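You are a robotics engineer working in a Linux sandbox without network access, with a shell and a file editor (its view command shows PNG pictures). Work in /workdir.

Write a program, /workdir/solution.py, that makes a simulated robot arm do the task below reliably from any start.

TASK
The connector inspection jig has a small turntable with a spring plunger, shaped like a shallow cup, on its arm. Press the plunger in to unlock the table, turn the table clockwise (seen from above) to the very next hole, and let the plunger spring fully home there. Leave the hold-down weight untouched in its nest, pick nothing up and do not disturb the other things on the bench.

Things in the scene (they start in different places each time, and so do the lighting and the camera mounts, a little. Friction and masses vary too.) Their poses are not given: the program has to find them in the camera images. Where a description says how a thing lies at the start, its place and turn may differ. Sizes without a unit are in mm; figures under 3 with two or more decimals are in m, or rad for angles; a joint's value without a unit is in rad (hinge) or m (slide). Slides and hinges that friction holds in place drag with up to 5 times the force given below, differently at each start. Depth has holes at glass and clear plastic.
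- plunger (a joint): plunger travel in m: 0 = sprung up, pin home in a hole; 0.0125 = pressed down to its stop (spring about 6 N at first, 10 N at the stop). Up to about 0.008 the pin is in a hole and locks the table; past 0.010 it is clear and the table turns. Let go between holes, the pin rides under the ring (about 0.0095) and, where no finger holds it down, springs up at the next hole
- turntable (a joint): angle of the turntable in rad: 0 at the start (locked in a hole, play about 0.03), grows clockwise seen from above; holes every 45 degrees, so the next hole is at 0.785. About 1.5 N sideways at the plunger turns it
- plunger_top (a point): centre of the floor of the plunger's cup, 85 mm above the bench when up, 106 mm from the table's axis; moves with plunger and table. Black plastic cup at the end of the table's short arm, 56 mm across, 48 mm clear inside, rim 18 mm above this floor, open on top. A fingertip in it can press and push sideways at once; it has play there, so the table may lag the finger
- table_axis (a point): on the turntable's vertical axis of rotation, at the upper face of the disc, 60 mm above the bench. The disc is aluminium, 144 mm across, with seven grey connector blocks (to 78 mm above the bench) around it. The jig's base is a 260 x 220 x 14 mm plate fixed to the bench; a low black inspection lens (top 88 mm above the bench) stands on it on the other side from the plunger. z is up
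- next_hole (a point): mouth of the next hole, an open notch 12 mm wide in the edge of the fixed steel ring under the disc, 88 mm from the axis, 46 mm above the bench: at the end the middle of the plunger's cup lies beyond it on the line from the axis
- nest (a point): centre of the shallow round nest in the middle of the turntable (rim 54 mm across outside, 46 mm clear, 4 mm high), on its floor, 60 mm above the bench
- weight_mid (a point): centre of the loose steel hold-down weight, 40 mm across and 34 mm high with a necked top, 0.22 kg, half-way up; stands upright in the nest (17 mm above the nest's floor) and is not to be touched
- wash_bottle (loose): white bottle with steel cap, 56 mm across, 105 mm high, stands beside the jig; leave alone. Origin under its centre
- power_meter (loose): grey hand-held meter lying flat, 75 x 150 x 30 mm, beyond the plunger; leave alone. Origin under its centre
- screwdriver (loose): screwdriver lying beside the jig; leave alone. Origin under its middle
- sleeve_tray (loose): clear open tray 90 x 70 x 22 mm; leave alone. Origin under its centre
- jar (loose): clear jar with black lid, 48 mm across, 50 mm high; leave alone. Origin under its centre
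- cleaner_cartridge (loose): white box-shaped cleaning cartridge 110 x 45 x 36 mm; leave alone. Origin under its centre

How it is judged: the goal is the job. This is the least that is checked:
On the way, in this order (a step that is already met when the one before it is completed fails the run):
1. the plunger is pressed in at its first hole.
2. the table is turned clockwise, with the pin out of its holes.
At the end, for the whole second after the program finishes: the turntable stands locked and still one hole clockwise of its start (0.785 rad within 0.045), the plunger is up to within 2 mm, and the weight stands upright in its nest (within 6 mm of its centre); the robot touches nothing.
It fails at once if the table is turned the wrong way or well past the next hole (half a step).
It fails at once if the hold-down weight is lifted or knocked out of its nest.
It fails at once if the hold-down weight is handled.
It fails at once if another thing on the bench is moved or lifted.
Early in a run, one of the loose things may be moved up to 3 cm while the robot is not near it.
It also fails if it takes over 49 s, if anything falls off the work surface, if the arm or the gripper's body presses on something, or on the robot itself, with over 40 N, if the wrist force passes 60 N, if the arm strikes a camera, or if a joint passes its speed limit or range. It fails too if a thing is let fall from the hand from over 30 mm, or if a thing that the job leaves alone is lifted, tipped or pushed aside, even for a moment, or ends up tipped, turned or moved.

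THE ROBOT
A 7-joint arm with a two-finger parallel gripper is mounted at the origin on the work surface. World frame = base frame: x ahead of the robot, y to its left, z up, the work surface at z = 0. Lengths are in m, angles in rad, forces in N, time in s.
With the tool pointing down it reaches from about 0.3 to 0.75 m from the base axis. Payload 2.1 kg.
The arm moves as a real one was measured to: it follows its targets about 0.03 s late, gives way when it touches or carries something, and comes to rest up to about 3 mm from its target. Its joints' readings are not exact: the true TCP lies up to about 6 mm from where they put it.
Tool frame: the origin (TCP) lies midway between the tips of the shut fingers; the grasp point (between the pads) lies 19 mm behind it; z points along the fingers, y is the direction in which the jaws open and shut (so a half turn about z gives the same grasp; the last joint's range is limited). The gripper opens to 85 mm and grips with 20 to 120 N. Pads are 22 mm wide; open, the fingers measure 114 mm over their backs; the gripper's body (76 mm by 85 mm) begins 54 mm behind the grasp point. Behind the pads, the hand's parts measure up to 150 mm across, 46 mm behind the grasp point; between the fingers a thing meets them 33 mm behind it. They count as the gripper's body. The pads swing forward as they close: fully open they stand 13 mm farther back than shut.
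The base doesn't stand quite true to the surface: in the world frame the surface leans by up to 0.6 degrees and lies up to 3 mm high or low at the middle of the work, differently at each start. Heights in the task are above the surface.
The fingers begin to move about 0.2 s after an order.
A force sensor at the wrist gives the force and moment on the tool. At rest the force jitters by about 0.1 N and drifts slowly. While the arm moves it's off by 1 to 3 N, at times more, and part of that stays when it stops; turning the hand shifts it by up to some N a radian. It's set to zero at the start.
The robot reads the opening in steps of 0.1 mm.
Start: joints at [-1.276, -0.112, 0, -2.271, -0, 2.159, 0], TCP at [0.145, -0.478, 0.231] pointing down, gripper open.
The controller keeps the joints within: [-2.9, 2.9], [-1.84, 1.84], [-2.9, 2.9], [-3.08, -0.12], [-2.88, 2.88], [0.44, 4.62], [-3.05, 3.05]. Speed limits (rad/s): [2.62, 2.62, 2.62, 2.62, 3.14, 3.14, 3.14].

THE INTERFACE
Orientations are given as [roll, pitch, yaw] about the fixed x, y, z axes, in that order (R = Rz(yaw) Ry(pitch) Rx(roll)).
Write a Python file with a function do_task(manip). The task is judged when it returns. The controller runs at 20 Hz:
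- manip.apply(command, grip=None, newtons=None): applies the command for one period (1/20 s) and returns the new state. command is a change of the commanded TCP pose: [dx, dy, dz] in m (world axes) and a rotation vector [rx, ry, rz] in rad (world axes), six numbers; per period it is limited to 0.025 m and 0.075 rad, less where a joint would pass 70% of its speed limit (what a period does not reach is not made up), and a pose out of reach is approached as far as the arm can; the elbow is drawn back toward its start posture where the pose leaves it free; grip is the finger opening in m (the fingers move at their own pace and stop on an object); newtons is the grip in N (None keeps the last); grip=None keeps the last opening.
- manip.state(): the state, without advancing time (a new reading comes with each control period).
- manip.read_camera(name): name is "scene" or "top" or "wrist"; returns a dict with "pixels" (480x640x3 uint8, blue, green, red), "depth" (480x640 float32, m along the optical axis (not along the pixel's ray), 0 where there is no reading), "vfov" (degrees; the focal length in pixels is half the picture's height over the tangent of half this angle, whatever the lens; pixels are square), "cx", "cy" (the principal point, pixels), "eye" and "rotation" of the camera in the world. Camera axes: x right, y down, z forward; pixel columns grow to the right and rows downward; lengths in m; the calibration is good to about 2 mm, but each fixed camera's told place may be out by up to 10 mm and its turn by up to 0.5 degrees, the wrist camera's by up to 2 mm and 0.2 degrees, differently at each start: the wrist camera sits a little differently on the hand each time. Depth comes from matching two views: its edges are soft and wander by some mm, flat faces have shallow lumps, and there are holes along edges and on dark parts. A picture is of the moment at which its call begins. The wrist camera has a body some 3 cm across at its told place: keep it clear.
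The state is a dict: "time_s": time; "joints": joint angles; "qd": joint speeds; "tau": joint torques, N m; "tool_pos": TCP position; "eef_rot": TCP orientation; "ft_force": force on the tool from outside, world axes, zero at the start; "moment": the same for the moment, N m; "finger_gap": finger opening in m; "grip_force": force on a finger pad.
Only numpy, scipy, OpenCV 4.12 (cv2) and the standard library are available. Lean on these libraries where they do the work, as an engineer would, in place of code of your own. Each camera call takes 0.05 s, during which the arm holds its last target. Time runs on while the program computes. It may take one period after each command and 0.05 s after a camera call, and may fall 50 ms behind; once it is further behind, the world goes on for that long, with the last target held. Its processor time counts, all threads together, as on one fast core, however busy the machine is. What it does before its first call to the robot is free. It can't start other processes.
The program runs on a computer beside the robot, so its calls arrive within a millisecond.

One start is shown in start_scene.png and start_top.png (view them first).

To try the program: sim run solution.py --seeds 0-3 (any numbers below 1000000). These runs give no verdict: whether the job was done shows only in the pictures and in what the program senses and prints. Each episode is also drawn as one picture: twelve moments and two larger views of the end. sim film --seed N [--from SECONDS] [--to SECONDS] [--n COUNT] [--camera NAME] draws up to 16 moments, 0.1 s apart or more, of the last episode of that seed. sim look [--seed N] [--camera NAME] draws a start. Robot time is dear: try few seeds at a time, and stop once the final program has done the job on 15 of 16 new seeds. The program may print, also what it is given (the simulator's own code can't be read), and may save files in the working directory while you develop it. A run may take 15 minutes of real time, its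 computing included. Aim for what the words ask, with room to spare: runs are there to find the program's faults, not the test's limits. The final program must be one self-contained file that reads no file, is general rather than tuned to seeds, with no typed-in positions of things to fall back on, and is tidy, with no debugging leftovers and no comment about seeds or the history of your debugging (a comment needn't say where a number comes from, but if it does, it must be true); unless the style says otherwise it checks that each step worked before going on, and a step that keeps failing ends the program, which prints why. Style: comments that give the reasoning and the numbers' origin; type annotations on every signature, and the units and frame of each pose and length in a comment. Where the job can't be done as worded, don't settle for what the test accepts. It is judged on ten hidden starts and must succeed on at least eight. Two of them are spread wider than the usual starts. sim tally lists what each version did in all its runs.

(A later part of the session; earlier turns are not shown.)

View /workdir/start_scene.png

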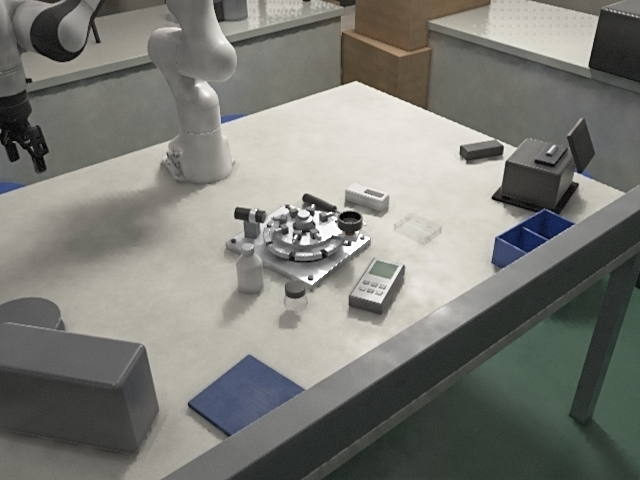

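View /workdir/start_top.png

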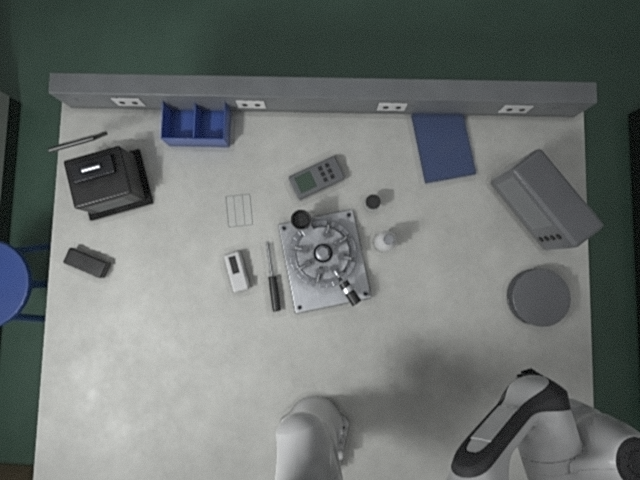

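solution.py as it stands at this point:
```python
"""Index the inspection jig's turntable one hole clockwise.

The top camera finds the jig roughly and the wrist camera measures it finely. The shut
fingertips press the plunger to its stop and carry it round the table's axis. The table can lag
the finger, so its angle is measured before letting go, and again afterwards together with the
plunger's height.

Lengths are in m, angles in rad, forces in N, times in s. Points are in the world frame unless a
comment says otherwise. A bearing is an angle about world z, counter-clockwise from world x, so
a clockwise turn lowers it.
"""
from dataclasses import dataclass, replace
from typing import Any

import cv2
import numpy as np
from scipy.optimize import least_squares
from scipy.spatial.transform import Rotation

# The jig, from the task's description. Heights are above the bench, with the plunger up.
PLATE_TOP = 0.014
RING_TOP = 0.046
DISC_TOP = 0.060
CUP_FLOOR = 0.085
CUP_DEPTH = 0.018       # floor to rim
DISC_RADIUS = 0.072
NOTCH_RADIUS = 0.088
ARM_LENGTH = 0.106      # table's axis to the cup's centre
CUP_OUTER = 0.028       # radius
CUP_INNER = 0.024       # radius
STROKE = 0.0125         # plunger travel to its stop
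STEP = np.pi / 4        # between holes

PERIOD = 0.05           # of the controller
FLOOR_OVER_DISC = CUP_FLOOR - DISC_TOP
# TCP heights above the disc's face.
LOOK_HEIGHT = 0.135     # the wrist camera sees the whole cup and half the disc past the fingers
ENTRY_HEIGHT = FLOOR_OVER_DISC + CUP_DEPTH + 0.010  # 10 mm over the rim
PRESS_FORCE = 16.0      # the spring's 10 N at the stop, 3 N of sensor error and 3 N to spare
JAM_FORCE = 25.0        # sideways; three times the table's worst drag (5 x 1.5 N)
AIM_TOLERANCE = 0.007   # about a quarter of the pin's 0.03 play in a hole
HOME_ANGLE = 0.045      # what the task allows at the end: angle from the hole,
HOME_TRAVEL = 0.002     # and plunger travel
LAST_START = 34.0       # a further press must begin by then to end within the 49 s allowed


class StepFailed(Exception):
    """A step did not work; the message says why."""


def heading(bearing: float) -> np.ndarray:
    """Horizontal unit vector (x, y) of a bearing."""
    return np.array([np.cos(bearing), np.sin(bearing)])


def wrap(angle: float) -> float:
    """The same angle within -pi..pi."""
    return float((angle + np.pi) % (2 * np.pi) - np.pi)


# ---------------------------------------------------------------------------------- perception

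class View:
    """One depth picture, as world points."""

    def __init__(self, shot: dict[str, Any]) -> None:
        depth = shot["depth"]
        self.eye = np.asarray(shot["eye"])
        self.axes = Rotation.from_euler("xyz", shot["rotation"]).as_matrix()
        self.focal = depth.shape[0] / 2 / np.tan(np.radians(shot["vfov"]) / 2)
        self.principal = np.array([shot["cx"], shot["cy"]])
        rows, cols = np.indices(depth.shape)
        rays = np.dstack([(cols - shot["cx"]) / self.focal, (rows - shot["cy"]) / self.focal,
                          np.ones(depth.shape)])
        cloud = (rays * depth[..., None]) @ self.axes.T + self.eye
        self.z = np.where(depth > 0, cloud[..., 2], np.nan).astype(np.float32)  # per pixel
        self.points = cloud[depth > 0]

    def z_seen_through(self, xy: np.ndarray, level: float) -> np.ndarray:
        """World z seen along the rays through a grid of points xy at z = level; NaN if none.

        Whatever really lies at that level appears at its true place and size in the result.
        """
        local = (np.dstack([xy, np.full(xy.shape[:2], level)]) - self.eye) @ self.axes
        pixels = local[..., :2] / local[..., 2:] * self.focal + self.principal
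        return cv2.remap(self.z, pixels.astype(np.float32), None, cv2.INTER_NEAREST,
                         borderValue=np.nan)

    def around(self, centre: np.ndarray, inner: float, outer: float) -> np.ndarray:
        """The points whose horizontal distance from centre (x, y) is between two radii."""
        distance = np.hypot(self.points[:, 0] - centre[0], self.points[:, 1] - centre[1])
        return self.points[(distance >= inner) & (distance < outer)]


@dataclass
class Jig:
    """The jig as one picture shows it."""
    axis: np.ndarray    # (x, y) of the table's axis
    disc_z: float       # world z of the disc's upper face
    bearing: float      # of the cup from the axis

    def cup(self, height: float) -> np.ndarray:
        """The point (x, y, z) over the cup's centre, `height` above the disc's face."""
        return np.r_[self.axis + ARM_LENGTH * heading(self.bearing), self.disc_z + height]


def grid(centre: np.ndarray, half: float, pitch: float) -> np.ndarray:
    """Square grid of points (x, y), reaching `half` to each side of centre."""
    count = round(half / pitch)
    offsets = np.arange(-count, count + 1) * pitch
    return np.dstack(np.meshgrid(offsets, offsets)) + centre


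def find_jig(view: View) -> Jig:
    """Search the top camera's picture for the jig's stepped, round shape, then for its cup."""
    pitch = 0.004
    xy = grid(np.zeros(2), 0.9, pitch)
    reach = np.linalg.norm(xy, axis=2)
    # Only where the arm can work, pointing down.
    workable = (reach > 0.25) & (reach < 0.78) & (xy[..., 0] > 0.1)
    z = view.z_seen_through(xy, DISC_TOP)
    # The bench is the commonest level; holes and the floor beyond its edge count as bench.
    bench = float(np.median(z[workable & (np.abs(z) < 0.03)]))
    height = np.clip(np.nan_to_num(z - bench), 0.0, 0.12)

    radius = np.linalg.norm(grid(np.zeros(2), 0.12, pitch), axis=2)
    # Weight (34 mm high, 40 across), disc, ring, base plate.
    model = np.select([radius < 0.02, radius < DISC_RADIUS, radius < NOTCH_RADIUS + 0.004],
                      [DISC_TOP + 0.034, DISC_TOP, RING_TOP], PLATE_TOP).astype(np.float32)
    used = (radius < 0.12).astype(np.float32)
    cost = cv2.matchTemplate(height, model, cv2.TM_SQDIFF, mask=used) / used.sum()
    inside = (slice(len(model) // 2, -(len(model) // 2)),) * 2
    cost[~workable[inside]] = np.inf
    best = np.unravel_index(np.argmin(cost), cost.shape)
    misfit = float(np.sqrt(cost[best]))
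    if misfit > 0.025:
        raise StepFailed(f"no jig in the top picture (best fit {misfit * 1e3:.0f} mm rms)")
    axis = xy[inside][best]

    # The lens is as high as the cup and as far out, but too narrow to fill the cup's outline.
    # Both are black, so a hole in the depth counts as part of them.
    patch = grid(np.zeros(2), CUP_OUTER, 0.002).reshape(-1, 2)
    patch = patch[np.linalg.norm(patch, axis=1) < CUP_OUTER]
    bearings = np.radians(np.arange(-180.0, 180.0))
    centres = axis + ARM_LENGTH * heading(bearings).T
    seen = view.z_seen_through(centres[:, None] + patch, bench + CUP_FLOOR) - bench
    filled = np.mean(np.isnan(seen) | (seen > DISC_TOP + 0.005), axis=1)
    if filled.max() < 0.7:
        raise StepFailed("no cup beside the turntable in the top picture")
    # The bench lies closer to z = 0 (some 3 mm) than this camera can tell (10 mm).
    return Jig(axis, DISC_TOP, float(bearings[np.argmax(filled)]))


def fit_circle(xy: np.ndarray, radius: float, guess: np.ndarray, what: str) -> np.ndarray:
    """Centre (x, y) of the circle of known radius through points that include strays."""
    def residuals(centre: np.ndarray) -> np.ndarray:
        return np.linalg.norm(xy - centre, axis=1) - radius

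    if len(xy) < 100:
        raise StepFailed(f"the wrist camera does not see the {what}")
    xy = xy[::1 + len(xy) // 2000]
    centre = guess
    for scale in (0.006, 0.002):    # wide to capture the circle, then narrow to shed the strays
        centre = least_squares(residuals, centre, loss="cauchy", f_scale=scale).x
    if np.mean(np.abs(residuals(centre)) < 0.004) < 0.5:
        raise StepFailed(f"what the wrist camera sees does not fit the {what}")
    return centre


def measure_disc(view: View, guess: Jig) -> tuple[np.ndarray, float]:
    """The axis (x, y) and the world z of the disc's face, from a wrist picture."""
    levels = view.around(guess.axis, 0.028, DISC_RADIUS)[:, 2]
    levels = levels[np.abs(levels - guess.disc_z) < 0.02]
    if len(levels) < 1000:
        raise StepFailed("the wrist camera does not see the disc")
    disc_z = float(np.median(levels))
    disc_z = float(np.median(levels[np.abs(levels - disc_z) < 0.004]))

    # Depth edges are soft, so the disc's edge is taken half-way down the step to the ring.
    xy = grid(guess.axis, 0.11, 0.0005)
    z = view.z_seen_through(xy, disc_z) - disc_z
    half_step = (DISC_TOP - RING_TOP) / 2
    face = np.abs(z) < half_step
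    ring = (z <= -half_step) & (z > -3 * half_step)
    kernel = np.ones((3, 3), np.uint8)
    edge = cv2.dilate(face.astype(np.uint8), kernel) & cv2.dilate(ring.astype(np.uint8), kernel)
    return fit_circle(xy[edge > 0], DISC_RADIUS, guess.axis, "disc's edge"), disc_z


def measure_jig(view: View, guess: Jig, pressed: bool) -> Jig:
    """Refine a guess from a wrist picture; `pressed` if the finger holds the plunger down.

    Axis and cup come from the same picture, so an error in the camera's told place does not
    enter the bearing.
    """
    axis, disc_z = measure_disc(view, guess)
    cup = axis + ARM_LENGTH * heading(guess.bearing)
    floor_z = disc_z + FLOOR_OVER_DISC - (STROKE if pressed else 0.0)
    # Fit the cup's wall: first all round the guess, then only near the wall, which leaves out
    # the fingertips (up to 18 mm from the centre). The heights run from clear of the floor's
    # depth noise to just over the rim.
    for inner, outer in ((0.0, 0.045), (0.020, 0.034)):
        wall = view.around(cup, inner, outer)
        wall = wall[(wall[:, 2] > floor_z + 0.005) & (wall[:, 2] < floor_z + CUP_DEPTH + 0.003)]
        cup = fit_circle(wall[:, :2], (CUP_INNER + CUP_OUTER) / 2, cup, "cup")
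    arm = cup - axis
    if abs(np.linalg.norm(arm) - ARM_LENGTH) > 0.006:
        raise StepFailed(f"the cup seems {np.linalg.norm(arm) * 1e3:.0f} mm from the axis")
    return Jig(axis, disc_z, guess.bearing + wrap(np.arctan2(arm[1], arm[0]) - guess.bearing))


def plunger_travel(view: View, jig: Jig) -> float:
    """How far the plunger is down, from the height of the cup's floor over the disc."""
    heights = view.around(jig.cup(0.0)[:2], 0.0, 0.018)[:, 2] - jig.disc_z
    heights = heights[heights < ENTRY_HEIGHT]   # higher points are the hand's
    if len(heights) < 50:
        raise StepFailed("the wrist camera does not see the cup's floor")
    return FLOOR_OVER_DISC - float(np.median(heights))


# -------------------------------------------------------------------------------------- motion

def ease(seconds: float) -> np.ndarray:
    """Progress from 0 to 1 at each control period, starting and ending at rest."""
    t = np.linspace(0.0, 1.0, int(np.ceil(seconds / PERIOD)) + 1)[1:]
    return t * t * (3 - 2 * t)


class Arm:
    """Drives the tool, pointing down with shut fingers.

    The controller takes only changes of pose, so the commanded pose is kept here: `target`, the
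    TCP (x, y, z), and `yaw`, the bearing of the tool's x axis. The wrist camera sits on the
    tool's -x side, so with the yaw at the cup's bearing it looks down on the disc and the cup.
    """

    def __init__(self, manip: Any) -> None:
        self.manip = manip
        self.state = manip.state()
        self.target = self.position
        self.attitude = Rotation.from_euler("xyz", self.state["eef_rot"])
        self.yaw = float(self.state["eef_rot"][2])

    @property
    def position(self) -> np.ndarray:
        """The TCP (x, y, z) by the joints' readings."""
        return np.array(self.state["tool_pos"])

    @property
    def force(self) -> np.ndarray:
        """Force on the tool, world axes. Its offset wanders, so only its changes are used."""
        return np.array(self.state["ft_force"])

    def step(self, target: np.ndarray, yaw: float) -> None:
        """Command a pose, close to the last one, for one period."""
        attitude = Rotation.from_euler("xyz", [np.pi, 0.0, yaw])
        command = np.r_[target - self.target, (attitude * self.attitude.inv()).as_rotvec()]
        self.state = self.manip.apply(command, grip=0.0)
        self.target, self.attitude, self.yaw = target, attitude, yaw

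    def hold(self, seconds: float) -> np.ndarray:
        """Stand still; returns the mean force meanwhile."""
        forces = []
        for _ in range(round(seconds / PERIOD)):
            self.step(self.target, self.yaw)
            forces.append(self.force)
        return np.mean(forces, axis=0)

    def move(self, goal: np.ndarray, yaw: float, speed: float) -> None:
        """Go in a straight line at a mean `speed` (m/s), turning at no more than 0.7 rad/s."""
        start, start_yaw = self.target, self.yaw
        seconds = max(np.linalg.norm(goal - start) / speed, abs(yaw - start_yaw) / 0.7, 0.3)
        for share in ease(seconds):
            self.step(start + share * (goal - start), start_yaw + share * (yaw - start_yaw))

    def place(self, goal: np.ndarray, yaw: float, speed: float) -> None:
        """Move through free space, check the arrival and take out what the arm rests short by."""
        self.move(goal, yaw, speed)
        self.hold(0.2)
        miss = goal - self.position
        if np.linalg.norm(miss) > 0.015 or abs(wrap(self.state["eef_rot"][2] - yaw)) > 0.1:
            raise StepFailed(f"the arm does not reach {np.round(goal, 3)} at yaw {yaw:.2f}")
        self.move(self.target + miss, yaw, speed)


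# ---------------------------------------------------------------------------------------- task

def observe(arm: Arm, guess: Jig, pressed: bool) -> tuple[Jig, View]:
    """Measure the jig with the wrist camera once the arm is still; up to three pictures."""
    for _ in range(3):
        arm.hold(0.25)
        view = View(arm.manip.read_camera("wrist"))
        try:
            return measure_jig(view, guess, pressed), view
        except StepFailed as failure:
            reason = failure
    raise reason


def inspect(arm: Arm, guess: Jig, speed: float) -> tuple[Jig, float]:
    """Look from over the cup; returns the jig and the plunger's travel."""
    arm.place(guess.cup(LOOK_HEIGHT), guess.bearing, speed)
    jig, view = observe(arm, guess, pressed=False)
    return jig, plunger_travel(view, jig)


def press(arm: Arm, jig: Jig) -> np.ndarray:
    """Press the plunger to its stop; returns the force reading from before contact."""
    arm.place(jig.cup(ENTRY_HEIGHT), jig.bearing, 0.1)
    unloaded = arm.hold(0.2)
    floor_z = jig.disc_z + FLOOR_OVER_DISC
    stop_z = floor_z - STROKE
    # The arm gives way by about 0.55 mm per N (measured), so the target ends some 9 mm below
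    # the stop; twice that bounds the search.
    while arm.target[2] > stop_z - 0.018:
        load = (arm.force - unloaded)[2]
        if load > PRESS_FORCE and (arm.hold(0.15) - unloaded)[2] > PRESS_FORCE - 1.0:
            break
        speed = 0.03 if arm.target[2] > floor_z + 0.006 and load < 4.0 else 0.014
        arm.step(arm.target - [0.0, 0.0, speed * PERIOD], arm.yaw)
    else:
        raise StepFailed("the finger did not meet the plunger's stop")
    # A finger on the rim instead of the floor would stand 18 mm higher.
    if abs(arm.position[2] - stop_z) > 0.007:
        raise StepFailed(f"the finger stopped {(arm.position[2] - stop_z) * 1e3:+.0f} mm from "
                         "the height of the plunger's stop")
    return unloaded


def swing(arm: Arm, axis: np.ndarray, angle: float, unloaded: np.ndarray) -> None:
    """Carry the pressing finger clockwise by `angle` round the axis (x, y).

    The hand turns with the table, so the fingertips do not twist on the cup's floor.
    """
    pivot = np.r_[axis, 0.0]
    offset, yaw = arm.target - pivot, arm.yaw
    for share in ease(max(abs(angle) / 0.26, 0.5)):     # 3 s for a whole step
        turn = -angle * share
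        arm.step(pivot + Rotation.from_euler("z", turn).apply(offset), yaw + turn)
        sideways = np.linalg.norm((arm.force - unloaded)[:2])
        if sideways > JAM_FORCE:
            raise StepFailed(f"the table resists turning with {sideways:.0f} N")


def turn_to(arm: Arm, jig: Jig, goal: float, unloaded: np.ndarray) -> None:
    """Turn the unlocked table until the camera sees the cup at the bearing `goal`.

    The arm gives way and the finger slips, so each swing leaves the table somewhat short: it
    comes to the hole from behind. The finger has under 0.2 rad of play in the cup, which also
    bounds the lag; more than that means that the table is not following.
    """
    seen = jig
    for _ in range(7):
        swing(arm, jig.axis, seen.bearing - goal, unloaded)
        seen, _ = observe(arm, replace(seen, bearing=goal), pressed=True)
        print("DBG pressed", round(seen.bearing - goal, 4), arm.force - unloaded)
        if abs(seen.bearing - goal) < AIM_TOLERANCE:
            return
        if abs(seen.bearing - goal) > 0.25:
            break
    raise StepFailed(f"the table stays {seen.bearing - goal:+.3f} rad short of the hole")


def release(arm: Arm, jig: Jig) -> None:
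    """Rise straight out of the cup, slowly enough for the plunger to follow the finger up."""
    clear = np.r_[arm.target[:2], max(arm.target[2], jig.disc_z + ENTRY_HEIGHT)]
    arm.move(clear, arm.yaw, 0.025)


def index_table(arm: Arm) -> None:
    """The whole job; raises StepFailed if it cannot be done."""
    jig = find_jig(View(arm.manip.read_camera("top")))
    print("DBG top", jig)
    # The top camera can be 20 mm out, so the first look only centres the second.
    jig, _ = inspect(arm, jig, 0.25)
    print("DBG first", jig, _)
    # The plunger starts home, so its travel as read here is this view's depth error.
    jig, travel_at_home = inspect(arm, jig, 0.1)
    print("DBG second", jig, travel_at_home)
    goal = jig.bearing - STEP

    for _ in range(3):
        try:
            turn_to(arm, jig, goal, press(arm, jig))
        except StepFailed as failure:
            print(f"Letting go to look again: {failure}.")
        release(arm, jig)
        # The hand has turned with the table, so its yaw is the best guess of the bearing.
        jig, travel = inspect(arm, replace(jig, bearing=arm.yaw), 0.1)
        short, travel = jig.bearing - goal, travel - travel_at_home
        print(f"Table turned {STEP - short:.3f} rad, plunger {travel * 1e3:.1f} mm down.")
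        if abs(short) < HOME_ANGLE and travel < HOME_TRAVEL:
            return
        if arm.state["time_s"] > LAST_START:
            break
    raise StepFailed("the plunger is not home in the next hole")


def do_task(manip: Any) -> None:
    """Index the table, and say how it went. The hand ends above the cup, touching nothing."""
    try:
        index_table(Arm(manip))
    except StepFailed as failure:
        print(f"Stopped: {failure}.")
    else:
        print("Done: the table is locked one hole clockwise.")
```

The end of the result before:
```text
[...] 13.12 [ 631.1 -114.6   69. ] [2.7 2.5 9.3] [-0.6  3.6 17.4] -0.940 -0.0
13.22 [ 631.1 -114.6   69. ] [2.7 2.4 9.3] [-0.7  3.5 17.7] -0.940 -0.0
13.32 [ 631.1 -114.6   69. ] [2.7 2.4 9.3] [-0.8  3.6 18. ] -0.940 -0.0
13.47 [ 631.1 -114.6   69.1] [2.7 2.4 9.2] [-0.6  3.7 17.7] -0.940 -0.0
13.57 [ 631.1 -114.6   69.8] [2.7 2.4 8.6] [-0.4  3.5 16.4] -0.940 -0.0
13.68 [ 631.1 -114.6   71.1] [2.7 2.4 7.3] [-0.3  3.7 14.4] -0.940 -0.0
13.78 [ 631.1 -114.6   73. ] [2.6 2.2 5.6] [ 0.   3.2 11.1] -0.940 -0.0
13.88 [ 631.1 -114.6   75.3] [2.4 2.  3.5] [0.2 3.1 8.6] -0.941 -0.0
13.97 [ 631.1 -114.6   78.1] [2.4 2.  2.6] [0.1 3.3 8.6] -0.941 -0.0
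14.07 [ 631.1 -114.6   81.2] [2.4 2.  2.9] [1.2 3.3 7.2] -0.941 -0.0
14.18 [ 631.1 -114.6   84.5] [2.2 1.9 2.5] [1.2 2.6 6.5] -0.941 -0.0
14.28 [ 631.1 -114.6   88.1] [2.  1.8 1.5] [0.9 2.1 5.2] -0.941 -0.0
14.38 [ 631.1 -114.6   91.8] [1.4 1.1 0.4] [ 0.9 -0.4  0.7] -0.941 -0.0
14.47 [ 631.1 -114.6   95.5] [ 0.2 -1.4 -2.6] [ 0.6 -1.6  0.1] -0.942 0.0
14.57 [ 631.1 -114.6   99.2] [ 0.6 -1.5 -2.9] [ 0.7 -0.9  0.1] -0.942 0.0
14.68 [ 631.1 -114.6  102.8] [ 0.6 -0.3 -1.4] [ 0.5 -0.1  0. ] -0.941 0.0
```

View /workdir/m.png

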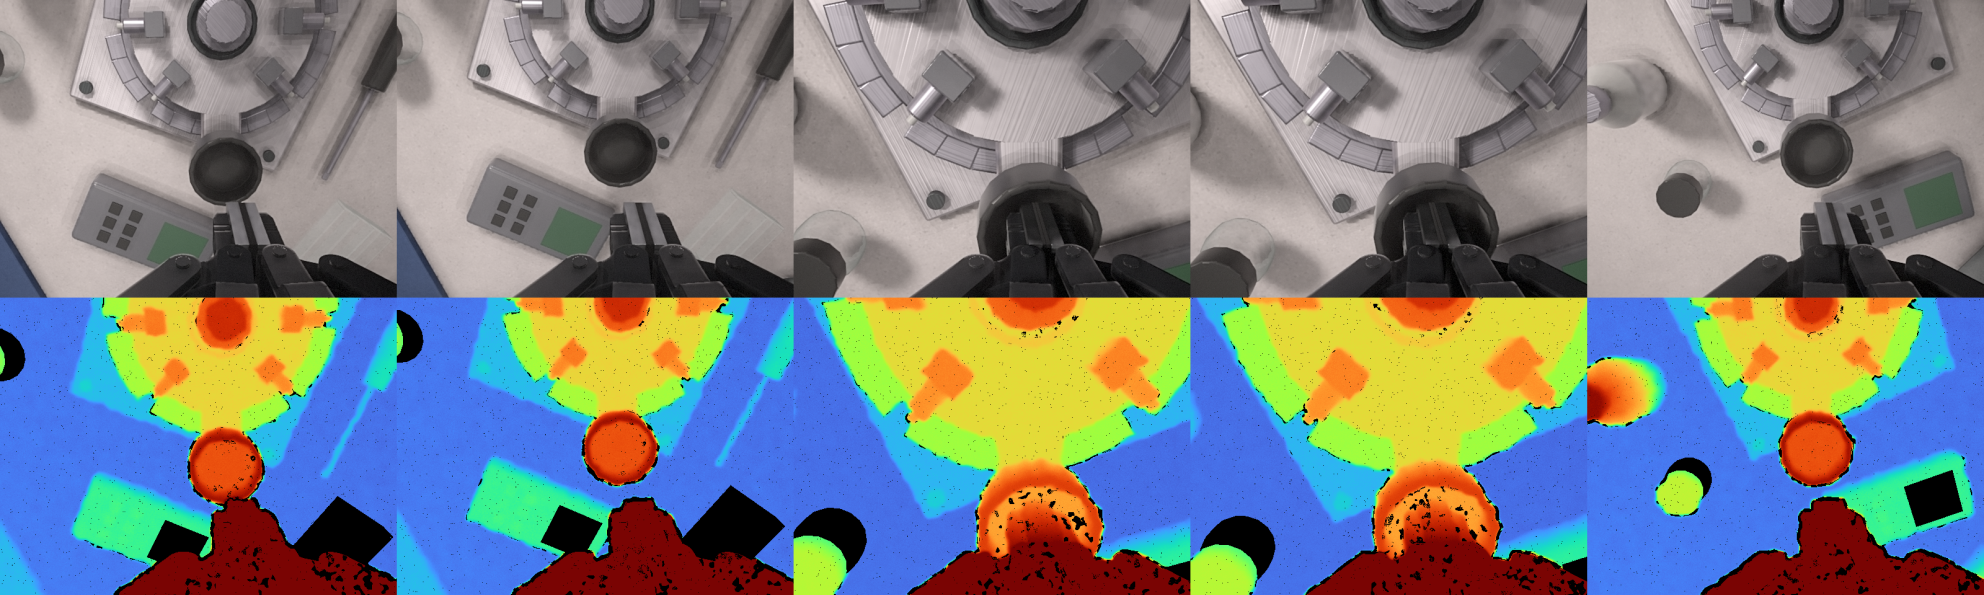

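```bash
cd /workdir; cat > marg.py <<'E'
import glob,pickle,numpy as np
src=open('solution.py').read()
src=src.replace("    if filled.max() < 0.7:","""    far=np.linalg.norm(xy[inside]-axis,axis=2)>0.08
    k=np.argmax(filled); o=np.abs((bearings-bearings[k]+np.pi)%(2*np.pi)-np.pi)>0.6
    print('misfit %.1f other %.1f cup %.2f other %.2f'%(misfit*1e3,np.sqrt(cost[far].min())*1e3,filled.max(),filled[o].max()),end=' | ')
    if filled.max() < 0.7:""")
src=src.replace("    if np.mean(np.abs(res","    IN.append(np.mean(np.abs(residuals(centre)) < 0.004))\n    if np.mean(np.abs(res")
src=src.replace("    if abs(np.linalg.norm(arm)","    L.append(np.linalg.norm(arm))\n    if abs(np.linalg.norm(arm)")
exec(src)
for f in sorted(glob.glob('d/r_*')):
    IN=[];L=[]
    p0,log,shots=pickle.load(open(f,'rb')); j=j0=find_jig(View(shots[0][1])); js=[]
    for n,c,i in shots[1:]:
        s=log[i-1][1]; j=measure_jig(View(c),replace(j,bearing=s['eef_rot'][2]),s['tool_pos'][2]<0.12); js.append(j)
    a=min(IN); L1=np.round(np.array([min(L),max(L)])*1e3,1)
    # first look from a worse guess
    v=View(shots[1][1]); worst=0
    for t in np.arange(8)*np.pi/4:
      for db in(-.1,.1):
        try: q=measure_jig(v,Jig(js[0].axis+0.025*heading(t),0.06,js[0].bearing+db),False); worst=max(worst,abs(q.bearing-js[0].bearing))
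        except StepFailed as e: worst=9
    print(f[4:-3],'toperr %.0f %.3f'%(np.linalg.norm(j0.axis-js[1].axis)*1e3,j0.bearing-js[1].bearing),'inl %.2f'%a,L1,'worst %.3f'%worst,'cup r %.3f'%np.linalg.norm(js[1].cup(0)[:2]))
E
python3 marg.py
for e in 0.07 -0.05; do (cat solution.py; cat <<E
_t=turn_to; _n=[0]
def turn_to(arm,jig,goal,u):
    _n[0]+=1
    _t(arm,jig,goal+($e if _n[0]==1 else 0),u)
E
cat rec.txt) > inj.py; sim run inj.py --seeds $([ $e = 0.07 ] && echo 6 || echo 12); done
```

```text
misfit 17.4 other 21.7 cup 0.91 other 0.60 | 31038 toperr 12 -0.019 inl 0.63 [104.  104.8] worst 0.001 cup r 0.675
misfit 16.0 other 25.4 cup 0.88 other 0.41 | 38579 toperr 20 -0.027 inl 0.64 [104.  104.5] worst 0.001 cup r 0.626
misfit 17.8 other 21.3 cup 1.00 other 0.46 | 48819 toperr 8 0.005 inl 0.63 [103.8 104.3] worst 0.001 cup r 0.627
misfit 16.6 other 27.0 cup 0.95 other 0.46 | 84252 toperr 2 -0.027 inl 0.63 [104.1 104.7] worst 0.002 cup r 0.642
seed 6: ran (28.85 s)
  peaks (forces smoothed over 0.04 s; joint_speed as a share of its limit): {'wrist_N': 20.47, 'joint_speed': 0.22}
  printed:
    DBG top Jig(axis=array([ 0.512, -0.032]), disc_z=0.06, bearing=0.24434609527920614)
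    DBG first Jig(axis=array([ 0.51946556, -0.02647506]), disc_z=0.06750811847139587, bearing=0.24244831958320268) 5.535652184336659e-05
    DBG second Jig(axis=array([ 0.51936752, -0.02670268]), disc_z=0.06731913251633476, bearing=0.2511275016217308) -0.00012515847740891817
    DBG pressed 0.0429 [-2.5421319   5.08707188 18.00981456]
    DBG pressed 0.007 [-1.42079056  5.7299254  17.87652262]
    DBG pressed 0.0043 [-1.61537352  5.69673711 17.78591193]
    Table turned 0.709 rad, plunger 10.0 mm down.
    DBG pressed 0.0248 [-3.46967693  4.68200725 18.1517485 ]
    DBG pressed 0.006 [-2.98280182  4.62669408 17.9835576 ]
    Table turned 0.783 rad, plunger 0.1 mm down.
    Done: the table is locked one hole clockwise.
    rec 80535
seed 6 drawn, picture: /workdir/pics/film_7_6.png
1 run
seed 12: ran (27.45 s)
  peaks (forces smoothed over 0.04 s; joint_speed as a share of its limit): {'wrist_N': 18.64, 'joint_speed': 0.26}
  printed:
    DBG top Jig(axis=array([0.404, 0.176]), disc_z=0.06, bearing=0.017453292519943295)
    DBG first Jig(axis=array([0.40608082, 0.1722538 ]), disc_z=0.06394487248894354, bearing=0.011777892597436977) -0.0011186639433008877
    DBG second Jig(axis=array([0.40601097, 0.17206258]), disc_z=0.06392959644031815, bearing=0.012242153919572039) -0.0011035847275662897
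    DBG pressed 0.0804 [-1.66926593  5.4495208  15.94596721]
    DBG pressed 0.0003 [-0.84562591  5.07009658 15.90447495]
    Table turned 0.838 rad, plunger 9.3 mm down.
    DBG pressed 0.0013 [-4.77738423 -1.10007033 16.85532746]
    Table turned 0.780 rad, plunger -0.0 mm down.
    Done: the table is locked one hole clockwise.
    rec 62601
seed 12 drawn, picture: /workdir/pics/film_8_12.png
1 run
```

```bash
cd /workdir; python3 - <<'E'
s=open('solution.py').read()
a=s.index("def find_jig"); b=s.index("    # The lens is as high")
s=s[:a]+'''def fit_bench(points: np.ndarray) -> np.ndarray:
    """Coefficients (a, b, c) of the bench's plane z = a x + b y + c, from points (x, y, z)."""
    design = np.c_[points[:, :2], np.ones(len(points))]
    plane = np.zeros(3)
    for band in (0.03, 0.015, 0.008):   # from the camera's worst error down to its depth noise
        near = np.abs(points[:, 2] - design @ plane) < band
        plane = np.linalg.lstsq(design[near], points[near, 2], rcond=None)[0]
    return plane


def find_jig(view: View) -> Jig:
    """Search the top camera's picture for the jig's stepped, round shape, then for its cup."""
    pitch = 0.004
    xy = grid(np.zeros(2), 0.9, pitch)
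    reach = np.linalg.norm(xy, axis=2)
    workable = (reach > 0.25) & (reach < 0.78)  # where the arm can work, pointing down
    z = view.z_seen_through(xy, DISC_TOP)
    plane = fit_bench(np.c_[xy[workable], z[workable]])
    bench = xy @ plane[:2] + plane[2]
    height = z - bench

    # Rings round the axis as (inner radius, outer radius, lowest height, highest height): the
    # weight, the disc with its blocks, the notched ring, the base plate. The bands allow some
    # 10 mm for this camera's depth noise. The product of the shares that fit is high only
    # where all four steps are present, which no plain round thing matches.
    zones = ((0.0, 0.016, DISC_TOP + 0.012, DISC_TOP + 0.050),
             (0.028, DISC_RADIUS, DISC_TOP - 0.010, DISC_TOP + 0.028),
             (DISC_RADIUS + 0.004, NOTCH_RADIUS, RING_TOP - 0.012, RING_TOP + 0.012),
             (NOTCH_RADIUS + 0.016, 0.12, -0.012, PLATE_TOP + 0.016))
    radius = np.linalg.norm(grid(np.zeros(2), 0.12, pitch), axis=2)
    score = workable.astype(np.float32)
    for inner, outer, low, high in zones:
        zone = ((radius >= inner) & (radius < outer)).astype(np.float32)
        fits = ((height > low) & (height < high)).astype(np.float32)
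        score *= cv2.filter2D(fits, -1, zone / zone.sum())
    best = np.unravel_index(np.argmax(score), score.shape)
    if score[best] < 0.15:
        raise StepFailed(f"no jig in the top picture (best match {score[best]:.2f})")
    axis = xy[best]

'''+s[b:]
s=s.replace("bench + CUP_FLOOR) - bench","bench[best] + CUP_FLOOR) - bench[best]")
s=s.replace("filled.max() < 0.7","filled.max() < 0.6")
open('solution.py','w').write(s)
m=open('marg.py').read()
m=m.replace("0.7:","0.6:").replace("xy[inside]","xy").replace("misfit %.1f other %.1f","score %.2f other %.3f").replace("misfit*1e3,np.sqrt(cost[far].min())*1e3","score[best],score[far].max()").replace("a=min(IN)","a=np.round(np.array(IN).reshape(-1,3).min(0),2)").replace("'inl %.2f'%a","a")
open('marg.py','w').write(m)
E
python3 marg.py
for e in 0.02 -0.025; do (cat solution.py; cat <<E
_t=turn_to; _n=[0]; _o=observe
def turn_to(arm,jig,goal,u):
    _n[0]+=1
    _t(arm,jig,goal+($e if _n[0]==1 else 0),u)
def observe(arm,g,pressed):
    r=_o(arm,g,pressed)
    print('  rep',pressed,np.round([r[0].bearing]+[measure_jig(View(arm.manip.read_camera('wrist')),r[0],pressed).bearing for i in range(4)],4))
    return r
E
) > inj.py; sim run inj.py --seeds $([ $e = 0.02 ] && echo 6 || echo 8); done
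```

```text
score 0.65 other 0.019 cup 0.92 other 0.60 | 31038 toperr 12 -0.002 [0.63 0.73 0.93] [104.  104.8] worst 0.001 cup r 0.675
score 0.65 other 0.011 cup 0.94 other 0.37 | 38579 toperr 18 -0.027 [0.65 0.72 0.93] [104.  104.5] worst 0.001 cup r 0.626
score 0.70 other 0.018 cup 1.00 other 0.45 | 48819 toperr 8 0.005 [0.63 0.73 0.93] [103.8 104.3] worst 0.001 cup r 0.627
score 0.54 other 0.035 cup 0.98 other 0.45 | 62601 toperr 8 -0.030 [0.61 0.74 0.93] [103.6 104.5] worst 0.001 cup r 0.541
score 0.67 other 0.024 cup 0.97 other 0.51 | 80535 toperr 9 -0.007 [0.59 0.7  0.94] [104.  104.5] worst 0.000 cup r 0.622
score 0.73 other 0.022 cup 0.96 other 0.46 | 84252 toperr 2 -0.027 [0.63 0.7  0.94] [104.1 104.7] worst 0.002 cup r 0.642
seed 6: ran (19.3 s)
  peaks (forces smoothed over 0.04 s; joint_speed as a share of its limit): {'wrist_N': 20.51, 'joint_speed': 0.22}
  printed:
    DBG top Jig(axis=array([ 0.512, -0.032]), disc_z=0.06, bearing=0.24434609527920614)
      rep False [0.2424 0.2472 0.2477 0.2474 0.2485]
    DBG first Jig(axis=array([ 0.51946556, -0.02647506]), disc_z=0.06750811847139587, bearing=0.24244831958320268) 5.535652184336659e-05
      rep False [0.2521 0.2498 0.2494 0.253  0.2516]
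    DBG second Jig(axis=array([ 0.51951918, -0.02678533]), disc_z=0.06730306940741831, bearing=0.2520797383484129) -0.00015010983525305666
      rep True [-0.4668 -0.4686 -0.4681 -0.4677 -0.4693]
    DBG pressed 0.0465 [-1.79351042  5.50366599 18.21627021]
      rep True [-0.5073 -0.504  -0.505  -0.5083 -0.5068]
    DBG pressed 0.0061 [-1.03461112  5.88518725 18.02343311]
      rep False [-0.5214 -0.5169 -0.5169 -0.518  -0.5197]
    Table turned 0.773 rad, plunger 0.1 mm down.
    Done: the table is locked one hole clockwise.
seed 6 drawn, picture: /workdir/pics/film_9_6.png
1 run
seed 8: ran (20.15 s)
  peaks (forces smoothed over 0.04 s; joint_speed as a share of its limit): {'wrist_N': 20.43, 'joint_speed': 0.26}
  printed:
    DBG top Jig(axis=array([0.56 , 0.068]), disc_z=0.06, bearing=0.7330382858376184)
      rep False [0.7361 0.7395 0.7405 0.7368 0.7367]
    DBG first Jig(axis=array([0.56371237, 0.07481651]), disc_z=0.0647893918270736, bearing=0.7361163551230602) -1.1790589894464243e-05
      rep False [0.7411 0.7441 0.7426 0.7391 0.7441]
    DBG second Jig(axis=array([0.56396339, 0.0748014 ]), disc_z=0.06464936310759758, bearing=0.7411150282144229) -7.408800505273594e-06
      rep True [-0.0215 -0.0211 -0.0216 -0.0212 -0.022 ]
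    DBG pressed 0.0478 [-8.14797117 -0.84099687 18.62722717]
      rep True [-0.0658 -0.0652 -0.0647 -0.0645 -0.0656]
    DBG pressed 0.0035 [-7.79777033 -0.40917925 18.27462505]
      rep False [-0.0606 -0.0582 -0.0616 -0.0624 -0.0597]
    Table turned 0.802 rad, plunger -0.2 mm down.
    Done: the table is locked one hole clockwise.
seed 8 drawn, picture: /workdir/pics/film_10_8.png
1 run
```

```bash
cd /workdir; cat > t2.py <<'E'
import pickle,solution as S
from solution import *
p0,log,shots=pickle.load(open('d/r_80535.pk','rb')); j=find_jig(View(shots[0][1]))
ims=[]; f=S.fit_circle
def g(xy,r,gs,w):
    c=f(xy,r,gs,w)
    if w!='cup' or len(ims)%3==1 or True:
        im=np.full((500,500,3),255,'u1'); k=150/r; cv2.circle(im,(250,250),150,(0,0,255))
        p=((xy-c)*k+250).astype(int).clip(0,499); im[p[:,1],p[:,0]]=0; ims.append(im)
    return c
S.fit_circle=g
for n,c,i in shots[2:4]:
    s=log[i-1][1]; j=measure_jig(View(c),replace(j,bearing=s['eef_rot'][2]),s['tool_pos'][2]<0.12)
cv2.imwrite('m.png',np.vstack([np.hstack(ims[:3]),np.hstack(ims[3:])]))
E
python3 t2.py
```

View /workdir/m.png

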